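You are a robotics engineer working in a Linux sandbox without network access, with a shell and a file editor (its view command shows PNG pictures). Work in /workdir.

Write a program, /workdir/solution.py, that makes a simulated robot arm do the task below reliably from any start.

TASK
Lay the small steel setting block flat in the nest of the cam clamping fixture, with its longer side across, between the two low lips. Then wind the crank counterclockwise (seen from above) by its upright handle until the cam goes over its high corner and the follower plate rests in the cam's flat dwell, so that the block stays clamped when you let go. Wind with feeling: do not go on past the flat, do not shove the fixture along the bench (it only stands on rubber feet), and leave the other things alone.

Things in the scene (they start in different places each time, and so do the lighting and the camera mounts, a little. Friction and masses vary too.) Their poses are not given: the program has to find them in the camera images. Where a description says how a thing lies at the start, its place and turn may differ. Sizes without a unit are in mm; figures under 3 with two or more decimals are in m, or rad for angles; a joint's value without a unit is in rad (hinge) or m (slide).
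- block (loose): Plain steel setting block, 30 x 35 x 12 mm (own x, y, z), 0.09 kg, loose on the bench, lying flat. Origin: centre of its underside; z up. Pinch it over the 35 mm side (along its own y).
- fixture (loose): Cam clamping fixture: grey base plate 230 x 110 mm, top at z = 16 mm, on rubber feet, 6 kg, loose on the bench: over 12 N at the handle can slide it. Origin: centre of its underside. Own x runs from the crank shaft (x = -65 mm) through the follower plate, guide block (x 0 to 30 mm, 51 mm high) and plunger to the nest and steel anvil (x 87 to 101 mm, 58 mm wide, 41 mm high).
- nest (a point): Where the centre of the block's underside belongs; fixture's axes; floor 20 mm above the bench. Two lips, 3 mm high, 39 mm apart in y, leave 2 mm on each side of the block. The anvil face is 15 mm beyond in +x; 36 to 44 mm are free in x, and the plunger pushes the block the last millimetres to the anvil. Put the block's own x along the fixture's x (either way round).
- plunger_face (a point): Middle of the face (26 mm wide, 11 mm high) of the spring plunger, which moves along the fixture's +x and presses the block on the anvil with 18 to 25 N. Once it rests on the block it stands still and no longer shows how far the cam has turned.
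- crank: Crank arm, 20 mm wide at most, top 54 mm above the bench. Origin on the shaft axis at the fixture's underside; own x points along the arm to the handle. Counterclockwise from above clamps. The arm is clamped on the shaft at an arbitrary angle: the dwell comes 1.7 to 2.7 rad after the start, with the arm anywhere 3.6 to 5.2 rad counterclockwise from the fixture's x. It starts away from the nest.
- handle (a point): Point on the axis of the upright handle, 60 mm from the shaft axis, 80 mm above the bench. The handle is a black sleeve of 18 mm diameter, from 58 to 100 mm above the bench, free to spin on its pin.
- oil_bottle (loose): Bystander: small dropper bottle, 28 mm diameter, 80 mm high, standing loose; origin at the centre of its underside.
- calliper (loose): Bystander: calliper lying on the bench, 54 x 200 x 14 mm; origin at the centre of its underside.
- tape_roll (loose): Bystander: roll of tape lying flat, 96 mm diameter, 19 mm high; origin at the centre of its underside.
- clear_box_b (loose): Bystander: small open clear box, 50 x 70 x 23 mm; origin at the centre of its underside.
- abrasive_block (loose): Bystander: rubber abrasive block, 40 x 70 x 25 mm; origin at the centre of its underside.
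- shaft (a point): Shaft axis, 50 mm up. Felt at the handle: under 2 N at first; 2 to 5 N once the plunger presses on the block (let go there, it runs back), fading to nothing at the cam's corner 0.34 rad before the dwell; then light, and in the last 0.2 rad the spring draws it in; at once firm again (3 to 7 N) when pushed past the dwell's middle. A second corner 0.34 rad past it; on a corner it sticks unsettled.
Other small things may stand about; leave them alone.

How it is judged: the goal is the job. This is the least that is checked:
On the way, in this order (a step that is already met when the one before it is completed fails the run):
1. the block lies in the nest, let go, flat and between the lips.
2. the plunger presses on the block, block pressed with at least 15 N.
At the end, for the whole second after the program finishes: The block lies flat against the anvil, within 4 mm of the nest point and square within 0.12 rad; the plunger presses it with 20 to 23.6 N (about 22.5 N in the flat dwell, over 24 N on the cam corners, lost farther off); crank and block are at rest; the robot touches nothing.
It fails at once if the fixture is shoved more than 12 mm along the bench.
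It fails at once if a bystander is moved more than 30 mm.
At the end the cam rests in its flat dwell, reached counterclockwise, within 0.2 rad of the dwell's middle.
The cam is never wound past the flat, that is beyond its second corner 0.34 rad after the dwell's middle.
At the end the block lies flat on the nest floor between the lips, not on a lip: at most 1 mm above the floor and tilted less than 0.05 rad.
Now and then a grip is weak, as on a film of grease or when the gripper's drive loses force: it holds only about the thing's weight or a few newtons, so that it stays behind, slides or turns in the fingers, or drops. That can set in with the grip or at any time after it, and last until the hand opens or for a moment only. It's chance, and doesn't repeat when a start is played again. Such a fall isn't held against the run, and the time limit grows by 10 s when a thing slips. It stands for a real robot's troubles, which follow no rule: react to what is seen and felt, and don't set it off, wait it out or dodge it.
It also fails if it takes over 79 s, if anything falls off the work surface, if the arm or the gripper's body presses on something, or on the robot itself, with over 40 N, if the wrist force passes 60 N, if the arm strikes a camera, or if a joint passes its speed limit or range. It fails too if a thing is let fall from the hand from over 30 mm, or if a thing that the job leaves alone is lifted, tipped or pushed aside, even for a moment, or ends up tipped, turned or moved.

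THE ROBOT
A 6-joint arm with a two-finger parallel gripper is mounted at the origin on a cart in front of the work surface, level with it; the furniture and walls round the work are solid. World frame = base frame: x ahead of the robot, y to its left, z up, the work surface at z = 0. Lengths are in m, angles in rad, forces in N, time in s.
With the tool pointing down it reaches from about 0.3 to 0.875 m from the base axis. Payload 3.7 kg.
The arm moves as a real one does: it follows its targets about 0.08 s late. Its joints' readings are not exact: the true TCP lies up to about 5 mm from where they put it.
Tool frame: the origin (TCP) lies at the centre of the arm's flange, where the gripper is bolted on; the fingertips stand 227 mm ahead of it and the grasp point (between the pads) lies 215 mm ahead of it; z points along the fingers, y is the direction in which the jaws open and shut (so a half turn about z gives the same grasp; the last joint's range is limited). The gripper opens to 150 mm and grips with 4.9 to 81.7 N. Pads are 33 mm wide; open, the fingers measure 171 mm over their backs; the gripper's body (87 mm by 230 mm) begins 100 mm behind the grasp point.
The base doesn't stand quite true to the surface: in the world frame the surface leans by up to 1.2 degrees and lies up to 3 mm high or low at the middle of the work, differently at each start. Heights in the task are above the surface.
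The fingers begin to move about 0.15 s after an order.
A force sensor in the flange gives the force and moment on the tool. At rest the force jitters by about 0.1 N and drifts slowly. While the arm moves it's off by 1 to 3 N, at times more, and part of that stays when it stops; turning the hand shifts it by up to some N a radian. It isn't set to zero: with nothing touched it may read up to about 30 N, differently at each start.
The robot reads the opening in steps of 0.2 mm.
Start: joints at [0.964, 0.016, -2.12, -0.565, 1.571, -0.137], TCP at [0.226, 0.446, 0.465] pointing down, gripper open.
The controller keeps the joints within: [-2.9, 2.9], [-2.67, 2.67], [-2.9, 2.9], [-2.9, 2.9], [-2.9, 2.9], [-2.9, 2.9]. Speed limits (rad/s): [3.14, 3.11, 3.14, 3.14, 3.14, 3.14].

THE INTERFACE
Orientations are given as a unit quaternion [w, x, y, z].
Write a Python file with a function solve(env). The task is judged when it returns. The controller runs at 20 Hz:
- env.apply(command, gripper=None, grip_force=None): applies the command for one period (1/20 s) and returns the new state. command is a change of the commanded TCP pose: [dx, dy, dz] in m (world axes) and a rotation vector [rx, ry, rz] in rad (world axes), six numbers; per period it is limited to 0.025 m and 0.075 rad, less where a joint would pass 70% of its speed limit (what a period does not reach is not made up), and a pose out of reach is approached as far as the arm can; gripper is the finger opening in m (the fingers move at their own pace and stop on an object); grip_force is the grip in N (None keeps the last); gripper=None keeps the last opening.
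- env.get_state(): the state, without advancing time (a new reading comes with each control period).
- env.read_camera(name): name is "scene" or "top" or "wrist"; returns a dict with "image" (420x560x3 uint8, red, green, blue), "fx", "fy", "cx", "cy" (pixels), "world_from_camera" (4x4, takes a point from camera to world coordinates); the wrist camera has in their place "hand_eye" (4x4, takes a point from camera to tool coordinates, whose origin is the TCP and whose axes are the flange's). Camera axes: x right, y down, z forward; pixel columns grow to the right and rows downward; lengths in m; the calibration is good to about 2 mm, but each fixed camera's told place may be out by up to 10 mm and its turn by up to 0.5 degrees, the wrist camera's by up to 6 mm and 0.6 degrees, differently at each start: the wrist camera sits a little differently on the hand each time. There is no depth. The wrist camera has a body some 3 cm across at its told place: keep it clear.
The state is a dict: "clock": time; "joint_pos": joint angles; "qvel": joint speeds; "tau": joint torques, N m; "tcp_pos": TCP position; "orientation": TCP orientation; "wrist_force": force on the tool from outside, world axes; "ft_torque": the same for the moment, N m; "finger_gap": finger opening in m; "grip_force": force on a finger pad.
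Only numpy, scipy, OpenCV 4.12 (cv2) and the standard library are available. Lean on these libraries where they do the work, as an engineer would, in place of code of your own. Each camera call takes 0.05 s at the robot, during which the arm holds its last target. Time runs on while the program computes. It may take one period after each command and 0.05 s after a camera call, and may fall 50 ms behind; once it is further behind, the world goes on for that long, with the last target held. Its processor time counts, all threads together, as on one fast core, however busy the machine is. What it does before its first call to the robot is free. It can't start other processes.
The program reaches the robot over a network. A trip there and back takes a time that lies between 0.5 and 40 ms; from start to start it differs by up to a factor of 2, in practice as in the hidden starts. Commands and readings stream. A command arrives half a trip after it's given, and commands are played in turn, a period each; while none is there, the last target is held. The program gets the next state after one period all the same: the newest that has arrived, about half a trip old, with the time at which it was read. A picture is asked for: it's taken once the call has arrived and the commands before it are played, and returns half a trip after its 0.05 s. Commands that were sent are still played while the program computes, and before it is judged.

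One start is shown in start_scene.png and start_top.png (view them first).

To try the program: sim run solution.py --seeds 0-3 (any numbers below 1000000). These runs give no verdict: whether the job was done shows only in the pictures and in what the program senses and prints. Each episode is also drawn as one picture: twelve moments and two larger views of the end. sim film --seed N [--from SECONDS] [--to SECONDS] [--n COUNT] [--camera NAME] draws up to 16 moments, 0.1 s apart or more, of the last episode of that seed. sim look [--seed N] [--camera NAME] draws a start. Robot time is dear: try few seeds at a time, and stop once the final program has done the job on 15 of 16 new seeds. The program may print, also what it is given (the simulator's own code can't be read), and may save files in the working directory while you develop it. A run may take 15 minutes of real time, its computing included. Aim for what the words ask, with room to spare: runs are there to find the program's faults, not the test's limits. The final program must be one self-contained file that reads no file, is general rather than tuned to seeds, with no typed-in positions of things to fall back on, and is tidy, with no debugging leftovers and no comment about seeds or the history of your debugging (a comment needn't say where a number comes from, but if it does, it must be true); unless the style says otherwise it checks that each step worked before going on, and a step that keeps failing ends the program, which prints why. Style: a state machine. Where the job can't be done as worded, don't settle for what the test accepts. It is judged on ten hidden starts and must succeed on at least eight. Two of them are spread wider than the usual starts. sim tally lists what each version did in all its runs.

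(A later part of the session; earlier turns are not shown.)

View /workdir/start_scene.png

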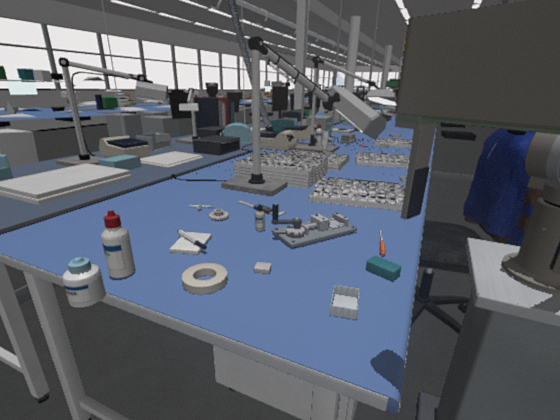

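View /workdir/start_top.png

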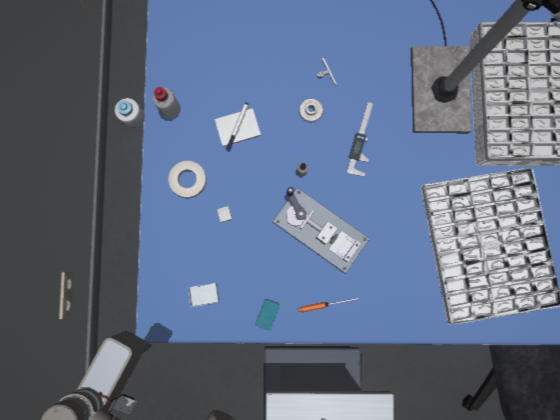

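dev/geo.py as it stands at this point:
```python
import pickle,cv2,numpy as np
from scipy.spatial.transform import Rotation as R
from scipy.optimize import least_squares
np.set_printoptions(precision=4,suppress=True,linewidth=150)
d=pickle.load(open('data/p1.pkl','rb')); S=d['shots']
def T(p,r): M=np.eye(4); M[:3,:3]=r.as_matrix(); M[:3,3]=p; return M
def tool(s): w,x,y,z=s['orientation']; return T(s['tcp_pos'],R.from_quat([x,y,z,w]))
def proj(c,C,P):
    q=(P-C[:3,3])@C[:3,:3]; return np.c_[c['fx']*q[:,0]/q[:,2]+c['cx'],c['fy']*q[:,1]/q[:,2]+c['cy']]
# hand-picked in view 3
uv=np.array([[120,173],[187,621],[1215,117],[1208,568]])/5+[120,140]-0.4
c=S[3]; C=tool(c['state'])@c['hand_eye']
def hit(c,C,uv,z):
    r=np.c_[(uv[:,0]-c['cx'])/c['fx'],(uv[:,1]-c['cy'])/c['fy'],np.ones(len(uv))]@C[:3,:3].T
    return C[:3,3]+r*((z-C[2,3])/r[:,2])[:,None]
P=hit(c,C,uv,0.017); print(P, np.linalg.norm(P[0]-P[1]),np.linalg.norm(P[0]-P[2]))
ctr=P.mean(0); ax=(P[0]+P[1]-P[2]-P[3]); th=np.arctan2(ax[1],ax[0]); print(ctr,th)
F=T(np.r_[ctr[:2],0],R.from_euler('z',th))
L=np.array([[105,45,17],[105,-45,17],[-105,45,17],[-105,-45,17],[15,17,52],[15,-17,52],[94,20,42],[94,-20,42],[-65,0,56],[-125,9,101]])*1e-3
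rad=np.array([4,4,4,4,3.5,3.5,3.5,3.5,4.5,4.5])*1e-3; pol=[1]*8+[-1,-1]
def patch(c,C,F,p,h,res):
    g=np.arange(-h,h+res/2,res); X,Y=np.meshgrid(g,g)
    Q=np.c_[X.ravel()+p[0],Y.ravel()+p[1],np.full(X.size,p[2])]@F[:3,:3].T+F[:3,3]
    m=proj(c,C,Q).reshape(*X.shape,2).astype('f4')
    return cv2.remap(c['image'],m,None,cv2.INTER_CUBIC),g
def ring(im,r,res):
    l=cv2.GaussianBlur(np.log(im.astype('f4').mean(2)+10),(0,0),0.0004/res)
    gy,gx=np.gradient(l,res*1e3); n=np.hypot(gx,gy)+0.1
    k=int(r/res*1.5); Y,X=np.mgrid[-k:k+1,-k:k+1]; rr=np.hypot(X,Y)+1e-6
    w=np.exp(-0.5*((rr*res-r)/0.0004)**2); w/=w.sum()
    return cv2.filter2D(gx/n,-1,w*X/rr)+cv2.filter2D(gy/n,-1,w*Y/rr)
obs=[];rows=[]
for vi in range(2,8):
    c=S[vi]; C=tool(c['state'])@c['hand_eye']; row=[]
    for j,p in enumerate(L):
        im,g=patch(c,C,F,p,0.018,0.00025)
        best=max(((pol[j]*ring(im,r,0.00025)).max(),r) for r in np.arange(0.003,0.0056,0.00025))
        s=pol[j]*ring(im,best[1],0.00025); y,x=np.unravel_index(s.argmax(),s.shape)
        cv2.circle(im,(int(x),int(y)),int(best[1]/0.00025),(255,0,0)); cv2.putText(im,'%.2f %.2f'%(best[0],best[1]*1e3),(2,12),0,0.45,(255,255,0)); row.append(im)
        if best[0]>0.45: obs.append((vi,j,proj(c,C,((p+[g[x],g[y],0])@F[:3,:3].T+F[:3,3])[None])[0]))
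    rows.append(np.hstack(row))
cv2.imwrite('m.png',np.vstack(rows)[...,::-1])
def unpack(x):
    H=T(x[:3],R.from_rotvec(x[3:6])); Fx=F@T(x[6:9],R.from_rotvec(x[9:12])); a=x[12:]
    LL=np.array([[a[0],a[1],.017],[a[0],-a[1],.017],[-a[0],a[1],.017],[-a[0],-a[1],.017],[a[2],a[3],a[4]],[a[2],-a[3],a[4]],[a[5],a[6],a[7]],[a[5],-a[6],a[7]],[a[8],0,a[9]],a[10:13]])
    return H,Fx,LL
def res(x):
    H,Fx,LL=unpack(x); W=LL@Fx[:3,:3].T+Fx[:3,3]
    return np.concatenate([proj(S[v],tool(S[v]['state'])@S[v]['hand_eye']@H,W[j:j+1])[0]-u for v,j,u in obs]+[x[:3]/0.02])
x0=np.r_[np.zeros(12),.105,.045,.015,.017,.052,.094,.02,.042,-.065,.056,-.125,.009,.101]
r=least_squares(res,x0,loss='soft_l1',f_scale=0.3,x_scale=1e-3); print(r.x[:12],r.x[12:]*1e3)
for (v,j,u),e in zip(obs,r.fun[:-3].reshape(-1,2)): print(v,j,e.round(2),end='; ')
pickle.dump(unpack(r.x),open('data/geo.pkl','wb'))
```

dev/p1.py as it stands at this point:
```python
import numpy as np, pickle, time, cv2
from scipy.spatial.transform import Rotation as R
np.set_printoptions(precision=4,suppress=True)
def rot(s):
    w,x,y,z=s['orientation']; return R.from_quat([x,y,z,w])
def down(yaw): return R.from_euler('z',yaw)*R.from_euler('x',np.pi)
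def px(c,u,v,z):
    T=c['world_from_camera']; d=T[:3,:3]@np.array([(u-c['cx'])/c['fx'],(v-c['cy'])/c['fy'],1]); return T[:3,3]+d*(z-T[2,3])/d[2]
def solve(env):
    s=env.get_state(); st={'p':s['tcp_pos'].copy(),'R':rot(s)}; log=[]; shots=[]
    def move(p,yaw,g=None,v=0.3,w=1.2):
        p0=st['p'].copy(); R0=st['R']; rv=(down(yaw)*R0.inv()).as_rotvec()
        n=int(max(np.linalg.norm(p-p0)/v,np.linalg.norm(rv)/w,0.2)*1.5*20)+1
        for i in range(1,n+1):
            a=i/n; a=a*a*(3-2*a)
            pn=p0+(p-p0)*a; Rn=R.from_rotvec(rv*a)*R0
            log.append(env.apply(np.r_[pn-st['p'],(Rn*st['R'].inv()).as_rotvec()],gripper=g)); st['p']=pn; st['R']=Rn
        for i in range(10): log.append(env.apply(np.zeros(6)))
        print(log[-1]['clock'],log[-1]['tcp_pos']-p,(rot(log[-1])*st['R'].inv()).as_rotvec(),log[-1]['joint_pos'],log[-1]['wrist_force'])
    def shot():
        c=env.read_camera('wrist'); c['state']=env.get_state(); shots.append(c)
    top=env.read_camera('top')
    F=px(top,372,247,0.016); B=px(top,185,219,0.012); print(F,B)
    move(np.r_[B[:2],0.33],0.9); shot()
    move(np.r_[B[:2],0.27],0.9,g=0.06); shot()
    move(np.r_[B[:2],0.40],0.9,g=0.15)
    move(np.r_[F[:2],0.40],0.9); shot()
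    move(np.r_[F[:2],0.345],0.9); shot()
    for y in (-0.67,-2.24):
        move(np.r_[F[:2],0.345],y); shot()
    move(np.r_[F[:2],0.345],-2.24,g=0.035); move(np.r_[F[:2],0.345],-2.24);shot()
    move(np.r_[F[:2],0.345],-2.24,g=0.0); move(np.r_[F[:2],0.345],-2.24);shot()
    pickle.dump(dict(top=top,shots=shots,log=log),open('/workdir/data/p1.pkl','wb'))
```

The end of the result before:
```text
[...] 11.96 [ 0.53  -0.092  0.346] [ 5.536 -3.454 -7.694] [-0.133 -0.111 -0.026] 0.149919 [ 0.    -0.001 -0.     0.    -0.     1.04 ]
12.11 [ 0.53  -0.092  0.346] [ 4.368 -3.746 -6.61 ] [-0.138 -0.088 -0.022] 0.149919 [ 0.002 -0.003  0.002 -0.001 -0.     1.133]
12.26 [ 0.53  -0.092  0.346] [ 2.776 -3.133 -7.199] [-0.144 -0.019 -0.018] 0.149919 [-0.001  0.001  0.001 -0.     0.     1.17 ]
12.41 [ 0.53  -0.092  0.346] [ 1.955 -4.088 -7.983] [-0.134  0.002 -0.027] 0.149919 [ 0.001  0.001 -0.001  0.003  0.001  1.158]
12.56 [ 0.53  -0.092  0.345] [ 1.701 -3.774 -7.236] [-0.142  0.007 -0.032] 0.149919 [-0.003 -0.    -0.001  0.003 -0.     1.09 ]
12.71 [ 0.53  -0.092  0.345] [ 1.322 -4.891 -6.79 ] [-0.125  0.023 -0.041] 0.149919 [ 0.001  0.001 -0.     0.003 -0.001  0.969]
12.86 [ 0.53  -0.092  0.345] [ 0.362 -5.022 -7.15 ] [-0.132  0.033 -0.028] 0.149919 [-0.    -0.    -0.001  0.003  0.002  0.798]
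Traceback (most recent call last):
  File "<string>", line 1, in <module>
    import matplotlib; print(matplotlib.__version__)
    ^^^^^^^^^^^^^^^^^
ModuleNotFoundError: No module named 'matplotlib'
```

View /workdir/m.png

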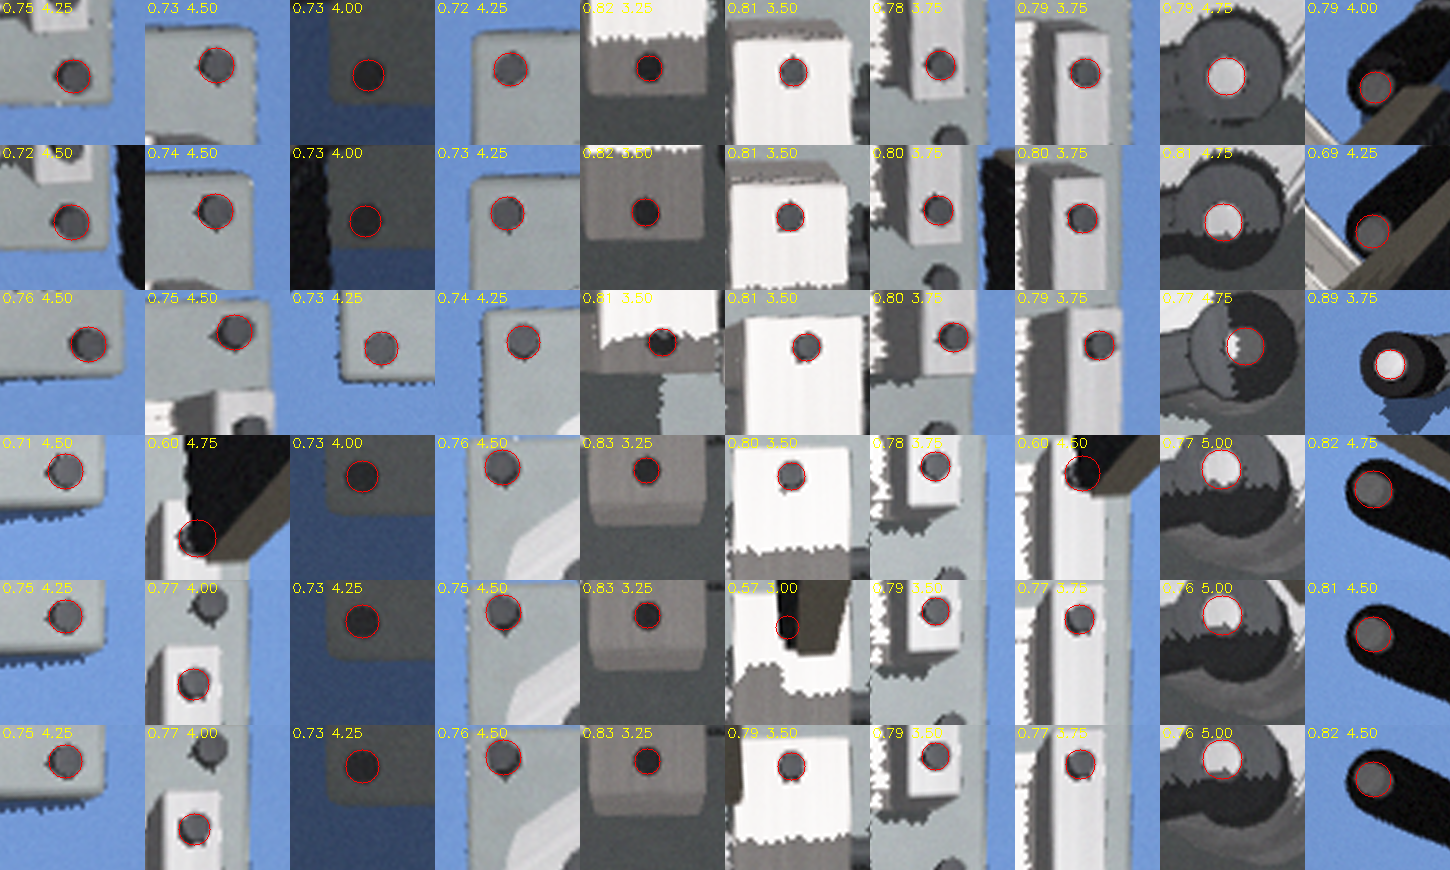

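```bash
cd /workdir; cat > dev/geo2.py <<'E'
exec(open('dev/geo.py').read().split("obs=[]")[0])
H,Fx,LL=pickle.load(open('data/geo.pkl','rb'))
rows=[]
for z in (0.028,0.036):
  row=[]
  for vi in (3,4,5):
    c=S[vi]; C=tool(c['state'])@c['hand_eye']@H
    im,g=patch(c,C,Fx,[-0.0653,0,z],0.052,0.0002); im=(255*(im/255.)**0.7).astype('u1')
    for r in (10,20,30,40): cv2.circle(im,(260,260),r*5,(255,0,0))
    row.append(im)
  rows.append(np.hstack(row))
row=[]
for vi in (3,4,5):
    c=S[vi]; C=tool(c['state'])@c['hand_eye']@H
    im,g=patch(c,C,Fx,[0.07,0,0.019],0.052,0.0002)
    for r in (51,57,87): cv2.line(im,(260+(r-70)*5,0),(260+(r-70)*5,520),(255,0,0))
    for r in (-19.5,19.5): cv2.line(im,(0,int(260+r*5)),(520,int(260+r*5)),(255,0,0))
    row.append(im)
rows.append(np.hstack(row))
cv2.imwrite('m.png',np.vstack(rows)[...,::-1])
E
python3 dev/geo2.py
```

View /workdir/m.png

```text
[[ 0.4626  0.0065  0.017 ]
 [ 0.4086 -0.0685  0.017 ]
 [ 0.6331 -0.115   0.017 ]
 [ 0.5796 -0.1894  0.017 ]] 0.09245220980819235 0.20946218242930972
[ 0.521  -0.0916  0.017 ] 2.524305368272471
```

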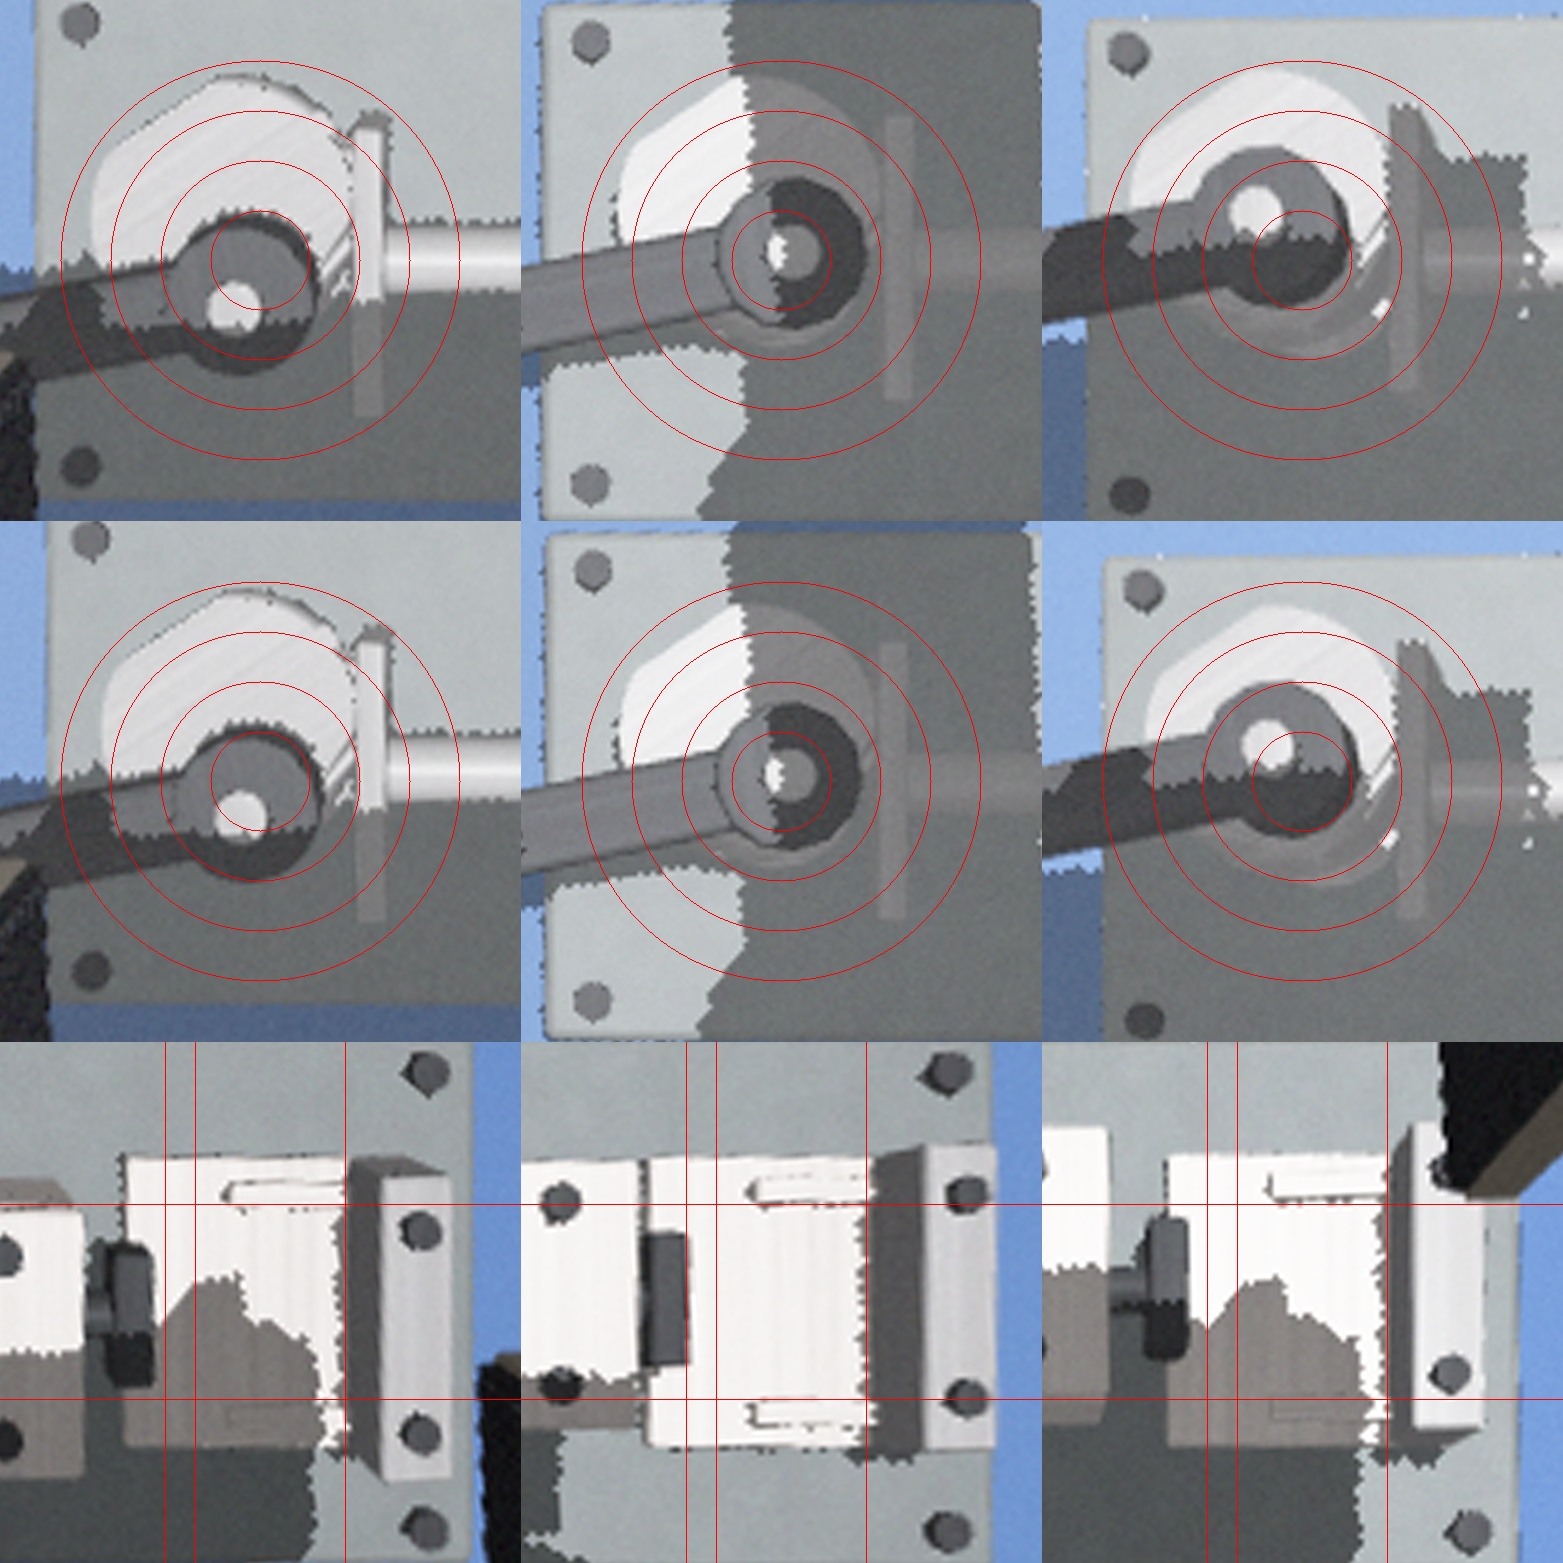

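```bash
cd /workdir; cat > dev/lib1.py <<'E'
import cv2
import numpy as np
from scipy.optimize import least_squares, minimize
from scipy.spatial.transform import Rotation

cv2.setNumThreads(1)
MM = 1e-3

# ---------------------------------------------------------------- the robot
PERIOD = 0.05
TIP = 227 * MM                  # fingertips ahead of the flange
SHOULDER_OFFSET = 68 * MM       # the flange stands this far beside the plane of the arm
WRIST_RANGE = 2.78              # used part of the last joint's range
SPEED, TURN_RATE = 0.45, 1.45   # peak speeds of free moves

# ---------------------------------------------------------------- the things
BLOCK = np.array([30, 35, 12]) * MM
PLATE = np.array([230, 110, 16]) * MM
NEST_FLOOR = 20 * MM
SHAFT = np.array([-65, 0, 0]) * MM
CRANK_RADIUS = 60 * MM
PIN_HEIGHT, PIN_RADIUS = 102 * MM, 4 * MM       # bright cap on the handle
# Round marks in the fixture's frame: x, y, z, radius (negative for a bright mark).
MARKS = np.array([
    [104, 46, 18, 4.2], [104, -46, 18, 4.2], [-104, 46, 18, 4.2], [-104, -46, 18, 4.2],
    [15, 16.5, 51.5, 3.4], [15, -16.5, 51.5, 3.4],
    [94, 19, 42, 3.6], [94, -19, 42, 3.6],
    [-65, 0, 60, -4.8]]) * MM
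CAM_TOP, CAM_FLAT, CAM_RADIUS, CAM_OFFSET = np.array([33, 35, 27.5, 10.5]) * MM


def wrap(angle):
    return (angle + np.pi) % (2 * np.pi) - np.pi


def frame(position, rotvec=(0, 0, 0)):
    pose = np.eye(4)
    pose[:3, :3] = Rotation.from_rotvec(rotvec).as_matrix()
    pose[:3, 3] = position
    return pose


def planar(x, y, z, yaw=0.0):
    return frame((x, y, z), (0, 0, yaw))


def transform(pose, points):
    return np.asarray(points) @ pose[:3, :3].T + pose[:3, 3]


def heading(pose):
    return np.arctan2(pose[1, 0], pose[0, 0])


# ================================================================ vision
class View:
    """One picture with the camera model that belongs to it."""

    def __init__(self, shot, flange=None):
        self.image = shot["image"]
        self.focal = np.array([shot["fx"], shot["fy"]])
        self.centre = np.array([shot["cx"], shot["cy"]])
        self.flange = flange
        self.told = shot["world_from_camera"] if flange is None else flange @ shot["hand_eye"]
        self.pose = self.told

    def correct(self, mount_error):
        self.pose = self.told @ mount_error
        return self

    def project(self, points):
        local = (points - self.pose[:3, 3]) @ self.pose[:3, :3]
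        return local[..., :2] / local[..., 2:] * self.focal + self.centre

    def rectify(self, plane, half, step):
        """The square of +-half round the origin of `plane`; columns along its x, rows along y."""
        n = int(round(half / step))
        local = np.linalg.inv(self.pose) @ plane
        camera = np.array([[self.focal[0], 0, self.centre[0]], [0, self.focal[1], self.centre[1]], [0, 0, 1]])
        grid = np.array([[step, 0, -n * step], [0, step, -n * step], [0, 0, 1]])
        return cv2.warpPerspective(self.image, camera @ local[:3, [0, 1, 3]] @ grid, (2 * n + 1,) * 2,
                                   flags=cv2.INTER_CUBIC | cv2.WARP_INVERSE_MAP, borderMode=cv2.BORDER_REPLICATE)


def peak(score, step):
    """Height and place (from the middle of the map) of the highest value."""
    _, height, _, place = cv2.minMaxLoc(score)
    return height, (np.array(place) - score.shape[0] // 2) * step


def not_bench(image):
    """0 on the blue bench, lit or shaded, and 1 on anything grey."""
    rgb = image.astype(np.float32)
    blue = (rgb[..., 2] - rgb[..., 0]) / (rgb.sum(2) + 10)
    level = np.median(blue[blue > 0.1]) if (blue > 0.1).any() else 0.2
    return np.clip((0.8 * level - blue) / (0.5 * level), 0, 1)


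def edge_field(image, step):
    """Gradient of log brightness, scaled so that any clear edge counts about 1."""
    log = cv2.GaussianBlur(np.log(image.mean(2, dtype=np.float32) + 10), (0, 0), 0.4 * MM / step)
    gy, gx = np.gradient(log, step / MM)
    size = np.hypot(gx, gy) + 0.08
    return (gx / size).astype(np.float32), (gy / size).astype(np.float32)


def disc_score(image, radius, step):
    """How well a dark disc (a bright one if radius < 0) fits at each pixel, up to 1."""
    gx, gy = edge_field(image, step)
    n = int((abs(radius) + 1.5 * MM) / step)
    y, x = np.mgrid[-n:n + 1, -n:n + 1] * step
    r = np.hypot(x, y) + 1e-9
    ring = np.exp(-0.5 * ((r - abs(radius)) / (0.4 * MM)) ** 2)
    ring *= np.sign(radius) / ring.sum()
    return cv2.filter2D(gx, -1, ring * x / r) + cv2.filter2D(gy, -1, ring * y / r)


WORK_CENTRE, WORK_HALF = (0.6, 0.0), 0.6


def find_plate(top):
    """Rough pose of the fixture: a plate-sized grey rectangle with bench all round it."""
    step = 4 * MM
    grey = not_bench(top.rectify(planar(*WORK_CENTRE, PLATE[2]), WORK_HALF, step))
    middle = grey.shape[0] // 2
    inner = (57, 27)
    outer = (65, 35)
    share = np.prod(inner) / np.prod(outer)

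    def fit(yaw):
        turn = cv2.getRotationMatrix2D((middle, middle), np.degrees(yaw), 1)
        turned = cv2.warpAffine(grey, turn, grey.shape, borderValue=1)
        inside = cv2.blur(turned, inner)
        around = (cv2.blur(turned, outer) - share * inside) / (1 - share)
        score, place = peak(inside - around, step)
        return score, yaw, place

    _, yaw, _ = max(map(fit, np.arange(0, np.pi, 0.07)), key=lambda f: f[0])
    score, yaw, place = max(map(fit, yaw + np.arange(-0.06, 0.061, 0.01)), key=lambda f: f[0])
    if score < 0.55:
        return None
    pose = planar(*WORK_CENTRE, 0, yaw) @ planar(*place, 0)
    ends = [top.rectify(pose @ planar(side * SHAFT[0], 0, 0.04), 10 * MM, 2 * MM).mean() for side in (1, -1)]
    return pose if ends[0] < ends[1] else pose @ planar(0, 0, 0, np.pi)     # the crank's hub is the dark end


def find_marks(view, fixture, reach):
    """Pixels of the fixture's marks, sought within `reach` of where `fixture` puts them."""
    def scores(origin, half, step):
        return [disc_score(view.rectify(origin @ frame(m[:3]), half, step), m[3], step) for m in MARKS]

    step = 0.6 * MM
    votes = sum(cv2.dilate(np.maximum(s, 0) ** 2, np.ones((7, 7))) for s in scores(fixture, reach + 6 * MM, step))
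    shifted = fixture @ planar(*peak(cv2.blur(votes, (5, 5)), step)[1], 0)
    step = 0.2 * MM
    found = {}
    for i, score in enumerate(scores(shifted, 11 * MM, step)):
        height, place = peak(score[30:-30, 30:-30], step)
        if height > 0.62:
            found[i] = view.project(transform(shifted, MARKS[i, :3] + np.r_[place, 0]))
    return found


def adjust(sightings, fixture):
    """Bundle adjustment of the fixture's pose and the wrist camera's mount error."""
    prior = np.r_[[3 * MM] * 3, [0.005] * 3, [1.0] * 3, 0.012, 0.012, 1.0]

    def unpack(x):
        return fixture @ frame(x[6:9], x[9:]), frame(x[:3], x[3:6])

    def residual(x):
        pose, mount = unpack(x)
        errors = [view.correct(mount).project(transform(pose, MARKS[list(marks), :3])) - list(marks.values())
                  for view, marks in sightings]
        return np.r_[np.concatenate(errors).ravel(), 0.3 * x / prior]

    fit = least_squares(residual, np.zeros(12), loss="soft_l1", f_scale=0.4, x_scale=0.01)
    error = np.median(np.linalg.norm(residual(fit.x)[:-12].reshape(-1, 2), axis=1))
    return *unpack(fit.x), error


def find_handle(views, fixture):
    """Angle of the crank from the fixture's x, read from the bright cap on the black handle."""
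    step, half = 0.5 * MM, CRANK_RADIUS + 12 * MM
    angles = np.arange(0, 2 * np.pi, 0.005)
    radii = CRANK_RADIUS + np.arange(-1.5, 1.6, 0.5)[:, None] * MM
    cols, rows = (((half + radii * f(angles)) / step).astype(np.float32) for f in (np.cos, np.sin))
    total = 0
    for view in views:
        image = view.rectify(fixture @ frame(SHAFT + (0, 0, PIN_HEIGHT)), half, step)
        score = disc_score(image, -PIN_RADIUS, step) + 0.5 * disc_score(image, 9 * MM, step)
        total = total + np.maximum(cv2.remap(score, cols, rows, cv2.INTER_LINEAR).max(0), 0)
    return angles[np.argmax(total)], total.max() / len(views)


def cam_outline():
    """Points and outward normals of the flat (facing +x) and of the flanks beside it."""
    corner = np.arccos((CAM_FLAT - CAM_OFFSET) / CAM_RADIUS)
    flat = np.linspace(-0.9, 0.9, 30) * CAM_RADIUS * np.sin(corner)
    arc = np.linspace(corner + 0.05, corner + 0.9, 20)
    arc = np.exp(1j * np.r_[arc, -arc])
    return np.r_[CAM_FLAT + 1j * flat, CAM_OFFSET + CAM_RADIUS * arc], np.r_[np.ones(len(flat)), arc]


def find_flat(views, fixture, angles):
    """Which of `angles` (from the fixture's x) the cam's flat faces."""
    step, half = 0.4 * MM, 44 * MM
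    points, normals = (np.exp(1j * angles)[:, None] * a for a in cam_outline())
    total = 0
    for view in views:
        gx, gy = edge_field(view.rectify(fixture @ frame(SHAFT + (0, 0, CAM_TOP)), half, step), step)
        fits = []
        for grow in np.array([-0.6, 0, 0.6]) * MM:
            at = (points + grow * normals + half * (1 + 1j)) / step
            maps = at.real.astype(np.float32), at.imag.astype(np.float32)
            inward = -(cv2.remap(gx, *maps, cv2.INTER_LINEAR) * normals.real
                       + cv2.remap(gy, *maps, cv2.INTER_LINEAR) * normals.imag)
            fits.append((np.maximum(inward, 0) ** 2).mean(1))
        total = total + np.max(fits, 0)
    return angles[np.argmax(total)], total.max() / len(views)


def block_candidates(view, plane, half, step):
    """Poses on `plane` of the grey blobs shaped like the block's top, the likeliest first."""
    image = view.rectify(plane, half, step)
    mask = (not_bench(image) > 0.5).astype(np.uint8)
    mask = cv2.morphologyEx(mask, cv2.MORPH_OPEN, np.ones((3, 3)))
    found = []
    for contour in cv2.findContours(mask, cv2.RETR_LIST, cv2.CHAIN_APPROX_NONE)[0]:
        place, size, degrees = cv2.minAreaRect(contour)
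        fill = cv2.contourArea(contour) / max(size[0] * size[1], 1)
        misfit = np.abs((np.sort(size) + 0.5) * step - BLOCK[:2]).sum() / (10 * MM) + 5 * (1 - fill)
        if misfit < 2.5 and mask[int(place[1]), int(place[0])]:
            yaw = np.radians(degrees) + (np.pi / 2 if size[0] > size[1] else 0)
            found.append((misfit, plane @ planar(*(np.array(place) - mask.shape[0] // 2) * step, 0, yaw)))
    return sorted(found, key=lambda f: f[0])


# ================================================================ motion
class Arm:
    """Moves the fingertips. A tip pose has z up along the fingers and x towards the camera."""
    FLANGE_FROM_TIP = frame((0, 0, TIP), (np.pi, 0, 0))     # its own inverse

    def __init__(self, env):
        self.env = env
        self.state = env.get_state()
        self.target = self.tip
        self.mount = np.eye(4)

    @property
    def flange(self):
        turn = Rotation.from_quat(np.roll(self.state["orientation"], -1))
        return frame(self.state["tcp_pos"], turn.as_rotvec())

    @property
    def tip(self):
        return self.flange @ self.FLANGE_FROM_TIP

    @property
    def force(self):
        """Wrist force in the tip's axes, in which the sensor's offset stays nearly the same."""
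        return self.state["wrist_force"] @ self.tip[:3, :3]

    @staticmethod
    def wrist_middle(position):
        """Heading of the hand over `position` with the last joint at zero."""
        return np.arctan2(position[1], position[0]) - np.arcsin(SHOULDER_OFFSET / np.hypot(*position[:2]))

    @classmethod
    def twist(cls, pose):
        return wrap(heading(pose) - cls.wrist_middle(pose[:3, 3]))

    @classmethod
    def within_range(cls, pose):
        twist = cls.twist(pose)
        return pose @ planar(0, 0, 0, np.clip(twist, -WRIST_RANGE, WRIST_RANGE) - twist)

    def step(self, pose):
        new, old = pose @ self.FLANGE_FROM_TIP, self.target @ self.FLANGE_FROM_TIP
        turn = Rotation.from_matrix(new[:3, :3] @ old[:3, :3].T).as_rotvec()
        self.state = self.env.apply(np.r_[new[:3, 3] - old[:3, 3], turn])
        self.target = pose

    def wait(self, seconds):
        forces = []
        for _ in range(round(seconds / PERIOD)):
            self.step(self.target)
            forces.append(self.force)
        return np.mean(forces, 0)

    def fingers(self, opening, force=None):
        self.state = self.env.apply(np.zeros(6), gripper=opening, grip_force=force)

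    def move(self, goal, speed=SPEED, settle=True):
        start = self.target
        line = goal[:3, 3] - start[:3, 3]
        twist = self.twist(goal) - self.twist(start)
        turn = twist + self.wrist_middle(goal[:3, 3]) - self.wrist_middle(start[:3, 3])
        lean = Rotation.from_matrix((start @ planar(0, 0, 0, turn))[:3, :3].T @ goal[:3, :3]).as_rotvec()
        length = np.linalg.norm(line)
        cruise = max(length / speed, abs(turn) / TURN_RATE, abs(twist) / 1.9, PERIOD)
        ramp = min(0.45, max(np.sqrt(length / 0.8), np.sqrt(abs(turn) / 3), 0.1))
        rate = np.convolve(np.ones(int(np.ceil(max(cruise, 0.5 * ramp) / PERIOD))), np.hanning(round(ramp / PERIOD) + 2)[1:-1])
        for share in np.cumsum(rate) / rate.sum():
            pose = start @ planar(0, 0, 0, share * turn) @ frame((0, 0, 0), share * lean)
            pose[:3, 3] = start[:3, 3] + share * line
            self.step(pose)
        if settle:
            self.settle()

    def settle(self):
        self.wait(0.2)
        for _ in range(10):
            if np.abs(self.state["qvel"]).max() < 0.012:
                break
            self.step(self.target)

    def look(self):
        shot = self.env.read_camera("wrist")
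        self.state = self.env.get_state()
        return View(shot, self.flange).correct(self.mount)

    def touch(self, depth, speed=0.012, force=4.0):
        """Go down until something is felt; the tip's pose there, or None."""
        zero = self.wait(0.15)[2]
        for _ in range(int(depth / (speed * PERIOD))):
            self.step(self.target @ planar(0, 0, -speed * PERIOD))
            if self.force[2] - zero > force:
                return self.tip
        return None
E
cat > dev/rec.py <<'E'

_solve = solve
def solve(env):
    import pickle, time
    class Rec:
        def __init__(s): s.log=[]; s.shots=[]
        def apply(s,c,gripper=None,grip_force=None):
            r=env.apply(c,gripper=gripper,grip_force=grip_force); s.log.append(dict(r,cmd=np.array(c),g=gripper)); return r
        def get_state(s): return env.get_state()
        def read_camera(s,n):
            c=env.read_camera(n); s.shots.append(dict(c,name=n,state=env.get_state())); return c
    r=Rec()
    try: _solve(r)
    finally:
        key='%d'%(r.shots[0]['fx']*1000%100000)
        print('REC',key)
        pickle.dump(dict(log=r.log,shots=r.shots),open('/workdir/data/r%s_%s.pkl'%(TAG,key),'wb'))
E
cat > dev/t0.py <<'E'
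import sys,pickle,time; sys.path.insert(0,'dev')
from lib1 import *
np.set_printoptions(precision=4,suppress=True,linewidth=150)
d=pickle.load(open('data/p1.pkl','rb'))
def fl(s): return frame(s['tcp_pos'],Rotation.from_quat(np.roll(s['orientation'],-1)).as_rotvec())
t=time.time(); top=View(d['top']); F=find_plate(top); print(F[:3,3],heading(F),time.time()-t)
V=[View(s,fl(s['state'])) for s in d['shots'][2:6]]
t=time.time(); S=[(v,find_marks(v,F,0.03)) for v in V]; print([list(m) for v,m in S],time.time()-t)
t=time.time(); F,M,e=adjust(S,F); print(F,M,e,time.time()-t)
t=time.time(); print(find_handle(V,F),time.time()-t)
t=time.time(); print([find_flat([v],F,np.arange(-3,-1.4,0.01)) for v in V],time.time()-t)
for i in list(range(1,9))+[0]:
    top.image=cv2.imread(f'pics/look_{i}.png' if i else 'start_top.png')[...,::-1].copy()
    F=find_plate(top); print(i,F[:2,3],heading(F),[(round(m,2),p[:2,3]) for m,p in block_candidates(top,planar(*WORK_CENTRE,0.012),WORK_HALF,0.0015)])
E
python3 dev/t0.py
```

```text
[ 0.5297 -0.0922  0.    ] 2.4900000000000007 0.10573506355285645
[[0, 1, 2, 3, 4, 5, 6, 7, 8], [0, 1, 2, 3, 4, 5, 6, 7, 8], [0, 1, 2, 3, 4, 5, 6, 7, 8], [0, 2, 3, 4, 5, 6, 8]] 0.27417945861816406
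[[-0.8113 -0.5846  0.0056  0.5246]
 [ 0.5846 -0.8113 -0.0098 -0.0883]
 [ 0.0103 -0.0047  0.9999 -0.0011]
 [ 0.      0.      0.      1.    ]] [[ 0.9999 -0.0023  0.0104 -0.0033]
 [ 0.0024  1.     -0.0033 -0.0033]
 [-0.0104  0.0033  0.9999 -0.0007]
 [ 0.      0.      0.      1.    ]] 0.30790584835002843 0.042021989822387695
(np.float64(2.93), np.float32(0.85328066)) 0.14396381378173828
[(np.float64(-2.1200000000000188), np.float64(0.46470969248839245)), (np.float64(-2.1400000000000183), np.float64(0.4951842979686797)), (np.float64(-2.1200000000000188), np.float64(0.3536928141473887)), (np.float64(-2.1700000000000177), np.float64(0.26590744406001054))] 0.02047419548034668
1 [ 0.5297 -0.0922] 2.4900000000000007 [(np.float64(1.24), array([0.7455, 0.12  ])), (np.float64(1.33), array([0.6014, 0.3819]))]
2 [0.6919 0.0934] -0.561592653589793 [(np.float64(1.14), array([0.5335, 0.2854])), (np.float64(1.39), array([0.8325, 0.1537]))]
3 [ 0.5903 -0.0107] 1.4200000000000002 [(np.float64(1.14), array([0.7935, 0.1373])), (np.float64(1.27), array([0.6454, 0.3375]))]
4 [ 0.5853 -0.0287] -0.991592653589793 [(np.float64(1.13), array([0.484 , 0.3842])), (np.float64(1.23), array([0.789, 0.117]))]
5 [ 0.5377 -0.0235] 1.36 [(np.float64(1.01), array([0.5118, 0.3337])), (np.float64(1.32), array([0.7425, 0.1072]))]
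6 [0.4647 0.1121] -1.5415926535897932 [(np.float64(0.99), array([0.7762, 0.09  ])), (np.float64(1.11), array([0.4108, 0.4155]))]
7 [0.6008 0.0418] -0.31159265358979327 [(np.float64(0.95), array([0.6107, 0.4331])), (np.float64(1.9), array([0.8137, 0.093 ]))]
8 [0.5862 0.0952] -0.15159265358979312 [(np.float64(1.11), array([0.8025, 0.0848])), (np.float64(1.34), array([0.506 , 0.4821]))]
0 [0.5735 0.0386] -2.1915926535897934 [(np.float64(1.0), array([0.6152, 0.282 ])), (np.float64(1.24), array([0.7312, 0.0818]))]
```

```bash
cd /workdir; python3 - <<'E'
s=open('dev/lib1.py').read()
s=s.replace("""        if misfit < 2.5 and mask[int(place[1]), int(place[0])]:
""","""        if misfit < 2.5 and mask[int(place[1]), int(place[0])]:
            face = cv2.getRectSubPix(image, (round(20 * MM / step),) * 2, place).mean(2)
            misfit += 3 * face.std() / face.mean() + 2 * (1 - face.mean() / 255)     # plain and bright
""")
open('dev/lib1.py','w').write(s)
E
python3 dev/t0.py | tail -9
cat > dev/v1.py <<'E'

np.set_printoptions(precision=4,suppress=True,linewidth=150)
def solve(env):
    a=Arm(env); P=lambda *x: print('%.2f'%a.state['clock'],*x)
    top=View(env.read_camera('top')); F=find_plate(top)
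    B=block_candidates(top,planar(*WORK_CENTRE,0.012),WORK_HALF,0.0015)[0][1]
    a.fingers(0.06)
    ctr=F@planar(-0.015,0,0.125)
    poses=[ctr@planar(0,0,0,k*np.pi/2)@planar(-0.075,-0.0,0) for k in range(4)]
    poses.sort(key=lambda p:abs(Arm.twist(p))); poses=sorted(poses[:3],key=Arm.twist)
    if abs(a.twist(poses[0])-a.twist(a.target))>abs(a.twist(poses[2])-a.twist(a.target)): poses.reverse()
    S=[]
    for p in poses:
        a.move(a.within_range(p)); v=a.look(); S.append((v,find_marks(v,F,0.03))); P(list(S[-1][1]),a.state['joint_pos'],a.twist(a.target))
    F,a.mount,e=adjust(S,F); V=[v for v,m in S]
    arm,sc=find_handle(V,F); flat,fs=find_flat(V,F,np.arange(-2.9,-1.5,0.01))
    P(F[:3,3],heading(F),F[:3,2],a.mount[:3,3],e,arm,sc,flat,fs,[find_flat([v],F,np.arange(-2.9,-1.5,0.01))[0] for v in V])
    b=transform(np.linalg.inv(F),B[:3,3]); 
    plane=F@planar(b[0],b[1],0.012,Arm.wrist_middle(B[:3,3])-heading(F))
    a.fingers(0.0)
    a.move(plane@planar(-0.079,0.016,0.10)); v=a.look()
    c=block_candidates(v,plane,0.06,0.0004); P([(m,p[:3,3]) for m,p in c]); B=c[0][1]
    place=F@planar(0.0692,0,0.02,np.pi); side=-1
    if abs(a.twist(place))>WRIST_RANGE: place=place@planar(0,0,0,np.pi); side=1
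    off=-side*0.0015
    G=min([B@planar(0,0,0,k*np.pi)@planar(off,0,0) for k in (0,1)],key=lambda p:abs(a.twist(p))+abs(a.twist(p)-a.twist(place))+10*(abs(a.twist(p))>WRIST_RANGE))
    a.move(G@planar(0,0,0.10),settle=False); a.move(G@planar(0,0,0.012))
    t=a.touch(0.025); P('touch',transform(np.linalg.inv(G),t[:3,3]),a.force)
    dz=transform(np.linalg.inv(G),t[:3,3])[2]; G=G@planar(0,0,dz)
    a.move(G@planar(0,0,0.003),settle=False); a.fingers(0.052); a.wait(0.5); a.look()
    a.move(G@planar(0,0,-0.007)); a.look(); a.fingers(0.0,40); a.wait(0.6); a.look(); P(a.state['finger_gap'],a.state['grip_force'],a.force)
    a.move(G@planar(0,0,0.10)); a.look()
    H=place@planar(off,0,0.005+dz)
    a.move(H@planar(0,0,0.09),settle=False); a.move(H@planar(0,0,0.035)); v=a.look()
    m=find_marks(v,F,0.004); P({i:(m[i]-v.project(transform(F,MARKS[i,:3]))).round(2) for i in m},a.state['finger_gap'])
    a.move(H@planar(0,0,0.008)); t=a.touch(0.02); P('touch',transform(np.linalg.inv(H),t[:3,3]),a.force)
    H=H@planar(0,0,transform(np.linalg.inv(H),t[:3,3])[2]); a.move(H@planar(0,0,0.0003)); a.look(); a.fingers(0.06); a.wait(0.5); a.look()
    a.move(H@planar(0,0,0.035)); a.look(); a.move(H@planar(0,0,0.095)); a.look()
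    a.move(a.within_range(F@planar(0.07,0,0.12,heading(H)-heading(F))@planar(-0.079,0.016,0))); a.look()
    dwell=arm-flat
    def hp(ang,k,z): return F@frame(SHAFT)@planar(0,0,z+dz,ang)@planar(0.06,0,0,k*np.pi)
    k=min((0,1),key=lambda k:abs(a.twist(hp((arm+dwell)/2,k,0.08))))
    P('k',k,a.twist(hp(arm,k,0.08)),a.twist(hp(dwell,k,0.08)))
    a.fingers(0.04); a.move(hp(arm,k,0.12),settle=False); a.move(hp(arm,k,0.078)); a.look(); a.fingers(0.022); a.wait(0.4); a.look()
    z=a.wait(0.2); out=[]
    for ang in np.arange(arm,dwell+0.16,0.02):
        a.step(hp(ang,k,0.078)); q=transform(np.linalg.inv(F),a.tip[:3,3])-SHAFT; f=(a.force-z)*(1-2*k)
        out.append('%.2f:%.1f,%.1f'%(wrap(np.arctan2(q[1],q[0])-dwell+1)-1,-f[1],f[0]))
        if np.linalg.norm(f)>11: break
    P(' '.join(out)); P(a.wait(0.3)-z); a.look()
    a.fingers(0.06); a.wait(0.6); P(a.wait(0.2)-z); a.look(); a.move(a.target@planar(0,0,0.05)); a.look()
    a.move(a.within_range(F@planar(-0.03,0,0.125,heading(a.target)-heading(F))@planar(-0.075,0,0))); v=a.look()
    P(find_handle([v],F),dwell,find_flat([v],F,np.arange(-1,1,0.01)))
TAG='1'
E
cat dev/lib1.py dev/v1.py dev/rec.py > dev/run.py; sim run dev/run.py --seeds 0-1
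```

```text
1 [ 0.5297 -0.0922] 2.4900000000000007 [(np.float64(1.63), array([0.6014, 0.3819])), (np.float64(3.79), array([0.7455, 0.12  ]))]
2 [0.6919 0.0934] -0.561592653589793 [(np.float64(1.46), array([0.5335, 0.2854])), (np.float64(3.84), array([0.8325, 0.1537]))]
3 [ 0.5903 -0.0107] 1.4200000000000002 [(np.float64(1.6), array([0.6454, 0.3375])), (np.float64(3.75), array([0.7935, 0.1373]))]
4 [ 0.5853 -0.0287] -0.991592653589793 [(np.float64(1.39), array([0.484 , 0.3842])), (np.float64(3.62), array([0.789, 0.117]))]
5 [ 0.5377 -0.0235] 1.36 [(np.float64(1.27), array([0.5118, 0.3337])), (np.float64(3.89), array([0.7425, 0.1072]))]
6 [0.4647 0.1121] -1.5415926535897932 [(np.float64(1.4), array([0.4108, 0.4155])), (np.float64(3.54), array([0.7762, 0.09  ]))]
7 [0.6008 0.0418] -0.31159265358979327 [(np.float64(1.43), array([0.6107, 0.4331])), (np.float64(3.99), array([0.8137, 0.093 ]))]
8 [0.5862 0.0952] -0.15159265358979312 [(np.float64(1.8), array([0.506 , 0.4821])), (np.float64(3.8), array([0.8025, 0.0848]))]
0 [0.5735 0.0386] -2.1915926535897934 [(np.float64(1.38), array([0.6152, 0.282 ])), (np.float64(3.57), array([0.7312, 0.0818]))]
seed 0: ran (34.79 s, 0.26 s of it while the program computed)
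  peaks (forces smoothed over 0.04 s; joint_speed as a share of its limit): {'wrist_N': 12.11, 'joint_speed': 0.51}
  printed:
    2.36 [0, 1, 2, 3, 4, 5, 6, 7, 8] [-0.4443  0.2926 -2.2514 -0.9732  1.5722 -1.3638] 1.363702114541324
    4.12 [1, 2, 3, 4, 5, 6, 7, 8] [-0.2552  0.2292 -2.353  -1.0133  1.5703  0.3954] -0.39560919832057984
    5.88 [0, 1, 2, 3, 4, 5, 6, 7, 8] [-0.1872  0.4087 -2.0485 -0.8861  1.5694  2.0357] -2.035683497649758
    5.88 [ 0.5245 -0.0881 -0.0013] 2.518704410614392 [ 0.0052 -0.0138  0.9999] [-0.0026 -0.0031 -0.0005] 0.35205459134322603 2.93 0.69414544 -2.1800000000000153 0.3349469660777489 [np.float64(-2.1700000000000155), np.float64(-2.1700000000000155), np.float64(-2.200000000000015)]
    8.59 [(np.float64(0.5384667817403773), array([0.5898, 0.3819, 0.0168]))]
    11.94 touch [ 0.0008 -0.0005 -0.0014] [ 3.849   0.3756 -0.2744]
    13.82 0.034515 39.98314082622528 [ 4.0726 -0.0688 -7.6702]
    17.35 {4: array([0., 0.]), 5: array([-0., -0.]), 8: array([-0.35, -0.38])} 0.034515
    18.85 touch [0.001  0.0004 0.0012] [4.2651 1.2845 1.1931]
    22.05 k 0 -0.4575280258612402 1.575457659741268
    30.48 -2.18:-0.2,0.1 -2.18:-0.0,-0.0 -2.17:1.0,-1.2 -2.15:0.9,-1.2 -2.13:0.6,-0.5 -2.11:0.9,-1.0 -2.09:0.7,-0.7 -2.07:1.0,0.0 -2.05:1.0,0.2 -2.03:0.7,-0.4 -2.01:1.1,-0.2 -1.99:1.4,-0.4 -1.97:1.4,-0.0 -1.95:1.3,-0.1 -1.93:0.9,-1.1 -1.91:1.2,0.1 -1.89:1.0,-0.2 -1.87:1.1,-0.3 -1.85:1.2,-0.3 -1.83:1.3,0.4 -1.82:1.6,-0.3 -1.80:1.2,-0.4 -1.78:1.6,-1.0 -1.76:1.1,-0.7 -1.74:1.6,-0.5 -1.72:1.5,-0.6 -1.70:1.5,-0.1 -1.68:1.6,-0.5 -1.66:1.2,-0.4 -1.64:1.5,0.1 -1.62:1.8,0.4 -1.60:1.7,-0.3 -1.58:1.9,-0.6 -1.56:1.7,-0.6 -1.54:2.1,-0.7 -1.52:2.5,0.1 -1.50:2.6,-0.2 -1.48:2.3,-0.4 -1.46:1.1,-0.3 -1.44:2.1,-0.1 -1.43:2.2,-0.6 -1.41:1.6,-0.2 -1.39:2.5,0.1 -1.37:2.5,0.1 -1.35:2.8,-0.5 -1.33:2.3,-0.5 -1.31:1.5,-0.3 -1.29:2.1,-0.4 -1.27:2.3,0.4 -1.25:2.2,0.6 -1.23:2.3,0.1 -1.21:1.9,-0.1 -1.19:2.3,-0.2 -1.17:3.8,0.5 -1.15:4.2,0.7 -1.14:5.7,0.4 -1.12:6.2,0.5 -1.11:5.7,-0.2 -1.09:6.2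,0.6 -1.07:6.0,0.2 -1.05:6.5,-0.1 -1.03:6.5,0.1 -1.01:6.7,-0.3 -0.99:6.8,-0.3 -0.97:6.6,0.0 -0.95:6.8,-0.2 -0.93:7.1,-0.3 -0.91:7.1,-0.7 -0.89:7.1,0.6 -0.87:7.0,0.2 -0.85:6.4,0.5 -0.83:6.8,0.0 -0.81:7.0,-0.4 -0.79:6.9,-0.7 -0.77:7.2,0.1 -0.75:7.4,0.7 -0.73:7.0,-0.3 -0.71:7.5,-0.7 -0.69:7.5,-0.7 -0.67:8.0,0.3 -0.65:7.2,0.2 -0.63:6.9,0.1 -0.61:6.6,-0.1 -0.59:6.1,-0.3 -0.57:6.2,-1.3 -0.55:6.1,-1.4 -0.53:6.8,-0.6 -0.51:6.4,-0.1 -0.49:6.0,0.1 -0.47:6.7,-0.6 -0.45:6.2,-0.6 -0.43:6.0,-1.1 -0.40:5.4,-1.7 -0.38:5.3,-0.7 -0.36:5.4,-1.1 -0.34:4.4,-1.2 -0.32:4.4,-1.1 -0.30:4.7,-0.7 -0.28:3.0,-0.5 -0.26:2.9,-1.1 -0.24:3.4,-0.7 -0.22:3.3,-1.0 -0.20:2.9,-0.6 -0.18:1.8,-0.4 -0.16:2.3,-0.1 -0.14:1.9,-0.3 -0.11:2.4,-0.9 -0.09:2.5,-0.4 -0.07:2.6,-1.3 -0.05:2.8,-1.5 -0.03:2.0,-0.9 -0.01:2.9,-1.0 0.00:3.9,-0.9 0.02:5.7,-1.4 0.04:7.1,-1.8 0.06:8.5,-1.1 0.07:9.1,-1.8 0.09:8.5,-1.8
    30.77 [-1.7565 -6.5188 -1.8741]
    31.68 [-1.5139 -2.5459  0.7579]
    33.42 (np.float64(5.105), np.float32(1.0219585)) 5.110000000000015 (np.float64(-0.00999999999999912), np.float64(0.26046631801152903))
    REC 41995
seed 1: ran (36.09 s, 0.46 s of it while the program computed)
  peaks (forces smoothed over 0.04 s; joint_speed as a share of its limit): {'wrist_N': 9.79, 'joint_speed': 0.56}
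  printed:
    2.17 [0, 1, 2, 3, 4, 5, 6, 7, 8] [-0.0671  0.4231 -2.025  -0.8778  1.572  -1.0466] 1.0464358772118176
    3.99 [2, 3, 4, 5, 8] [ 0.1109  0.4133 -2.0419 -0.8849  1.5699  0.7015] -0.7018145783969625
    5.81 [0, 1, 2, 3, 4, 5, 6, 7, 8] [ 0.1225  0.5991 -1.6893 -0.7172  1.5694  2.2853] -2.2853939331696314
    5.81 [ 0.6553  0.0725 -0.0034] -0.5768748508653443 [ 0.0214 -0.0018  0.9998] [ 0.0041 -0.0027 -0.0007] 0.3219693317658335 1.48 0.95269084 -2.150000000000016 0.3837560594295257 [np.float64(-2.1600000000000157), np.float64(-2.1700000000000155), np.float64(-2.140000000000016)]
    8.51 [(np.float64(0.6253067332094624), array([0.5005, 0.2633, 0.0122]))]
    11.36 touch [ 0.0008 -0.0002 -0.0004] [-5.1808 -2.3298  7.8747]
    13.24 0.034515 39.99625325202942 [-3.5094 -2.9321 -1.8752]
    16.57 {0: array([-0.29,  1.98]), 4: array([-0.29,  1.78]), 5: array([-0.22,  1.79]), 8: array([-0.66,  1.12])} 0.034515
    17.97 touch [-0.0001 -0.0005  0.0018] [ 0.2882 -0.5954  4.2953]
    21.18 k 1 -2.3723219708246974 -0.17077126599990544
    32.20 -2.15:-0.1,-0.2 -2.15:-0.2,-0.0 -2.15:0.5,-0.7 -2.14:-0.1,0.3 -2.12:0.9,-0.5 -2.10:0.1,-0.2 -2.08:0.3,-1.0 -2.06:0.6,-0.8 -2.04:0.2,-0.4 -2.02:0.1,0.1 -2.00:0.1,0.1 -1.98:0.4,0.2 -1.96:0.1,0.1 -1.94:0.7,-0.6 -1.92:0.8,-1.0 -1.90:0.6,-0.2 -1.88:0.1,-0.1 -1.86:0.1,-0.2 -1.84:-0.1,-0.1 -1.82:0.1,0.5 -1.80:0.2,-0.0 -1.78:-0.2,-0.6 -1.76:0.3,-0.5 -1.74:0.3,-0.1 -1.72:0.1,-0.3 -1.70:0.5,-0.1 -1.68:-0.6,0.3 -1.66:-0.3,-0.2 -1.64:-0.2,0.4 -1.62:0.1,0.0 -1.60:-0.4,-0.1 -1.58:0.1,-0.6 -1.56:0.4,-0.3 -1.54:0.4,0.3 -1.52:0.1,0.4 -1.50:0.1,0.4 -1.48:-0.2,-0.4 -1.46:0.1,-0.1 -1.44:0.3,-0.5 -1.42:-0.0,-0.6 -1.40:-0.6,-0.5 -1.38:0.1,-0.1 -1.36:-0.7,-0.4 -1.34:-0.1,-0.6 -1.32:-1.1,-0.3 -1.30:-0.6,0.0 -1.28:-0.9,-0.2 -1.26:-0.4,0.2 -1.24:-0.8,0.3 -1.22:-0.2,0.5 -1.20:-0.5,0.5 -1.18:0.1,0.7 -1.16:0.7,0.5 -1.14:1.2,0.7 -1.12:2.1,0.7 -1.10:2.4,0.4 -1.08:2.8,1.0 -1.07:2.5,1.1 -1.05:3.0,0.4 -1.03:3.3,1.3 -1.01:3.4,0.5 -0.99:3.6,1.2 -0.97:3.9,0.7 -0.95:3.7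,0.5 -0.93:3.1,0.6 -0.91:3.5,0.7 -0.89:3.1,0.8 -0.87:3.0,0.8 -0.85:3.7,0.6 -0.83:3.7,0.8 -0.81:3.8,0.8 -0.79:3.6,0.9 -0.77:2.4,1.4 -0.75:3.0,1.8 -0.73:3.1,1.6 -0.71:3.6,1.6 -0.69:3.6,2.0 -0.67:3.4,1.6 -0.65:3.5,1.0 -0.63:4.3,1.5 -0.61:4.2,1.2 -0.59:3.8,1.3 -0.58:2.9,1.8 -0.56:3.4,1.5 -0.54:3.0,2.3 -0.52:2.9,2.3 -0.50:2.6,2.8 -0.48:2.0,1.7 -0.46:2.0,2.2 -0.44:1.7,2.1 -0.42:1.8,2.0 -0.40:1.3,2.1 -0.38:1.5,2.8 -0.36:1.7,2.1 -0.34:1.4,3.1 -0.31:1.4,2.9 -0.29:0.7,2.4 -0.27:-0.1,2.3 -0.25:-0.0,2.5 -0.23:-0.3,2.6 -0.21:-0.8,3.1 -0.19:-1.2,3.0 -0.17:-1.1,3.0 -0.15:-1.0,3.4 -0.12:-1.2,3.0 -0.10:-1.8,3.4 -0.08:-2.2,2.8 -0.06:-1.7,3.1 -0.04:-1.7,3.3 -0.02:-1.8,2.7 0.00:-1.1,2.9 0.02:-1.8,2.8 0.04:0.0,2.6 0.05:1.1,2.8 0.07:2.1,3.0 0.08:2.8,3.3
    32.50 [-3.1663  3.4085  0.4659]
    33.41 [-3.2749 -1.7097  0.4013]
    34.74 (np.float64(3.645), np.float32(0.9118052)) 3.630000000000016 (np.float64(0.010000000000000897), np.float64(0.2552451163157794))
    REC 41995
seed 0 drawn, picture: /workdir/pics/film_4_0.png
seed 1 drawn, picture: /workdir/pics/film_4_1.png
2 run
```

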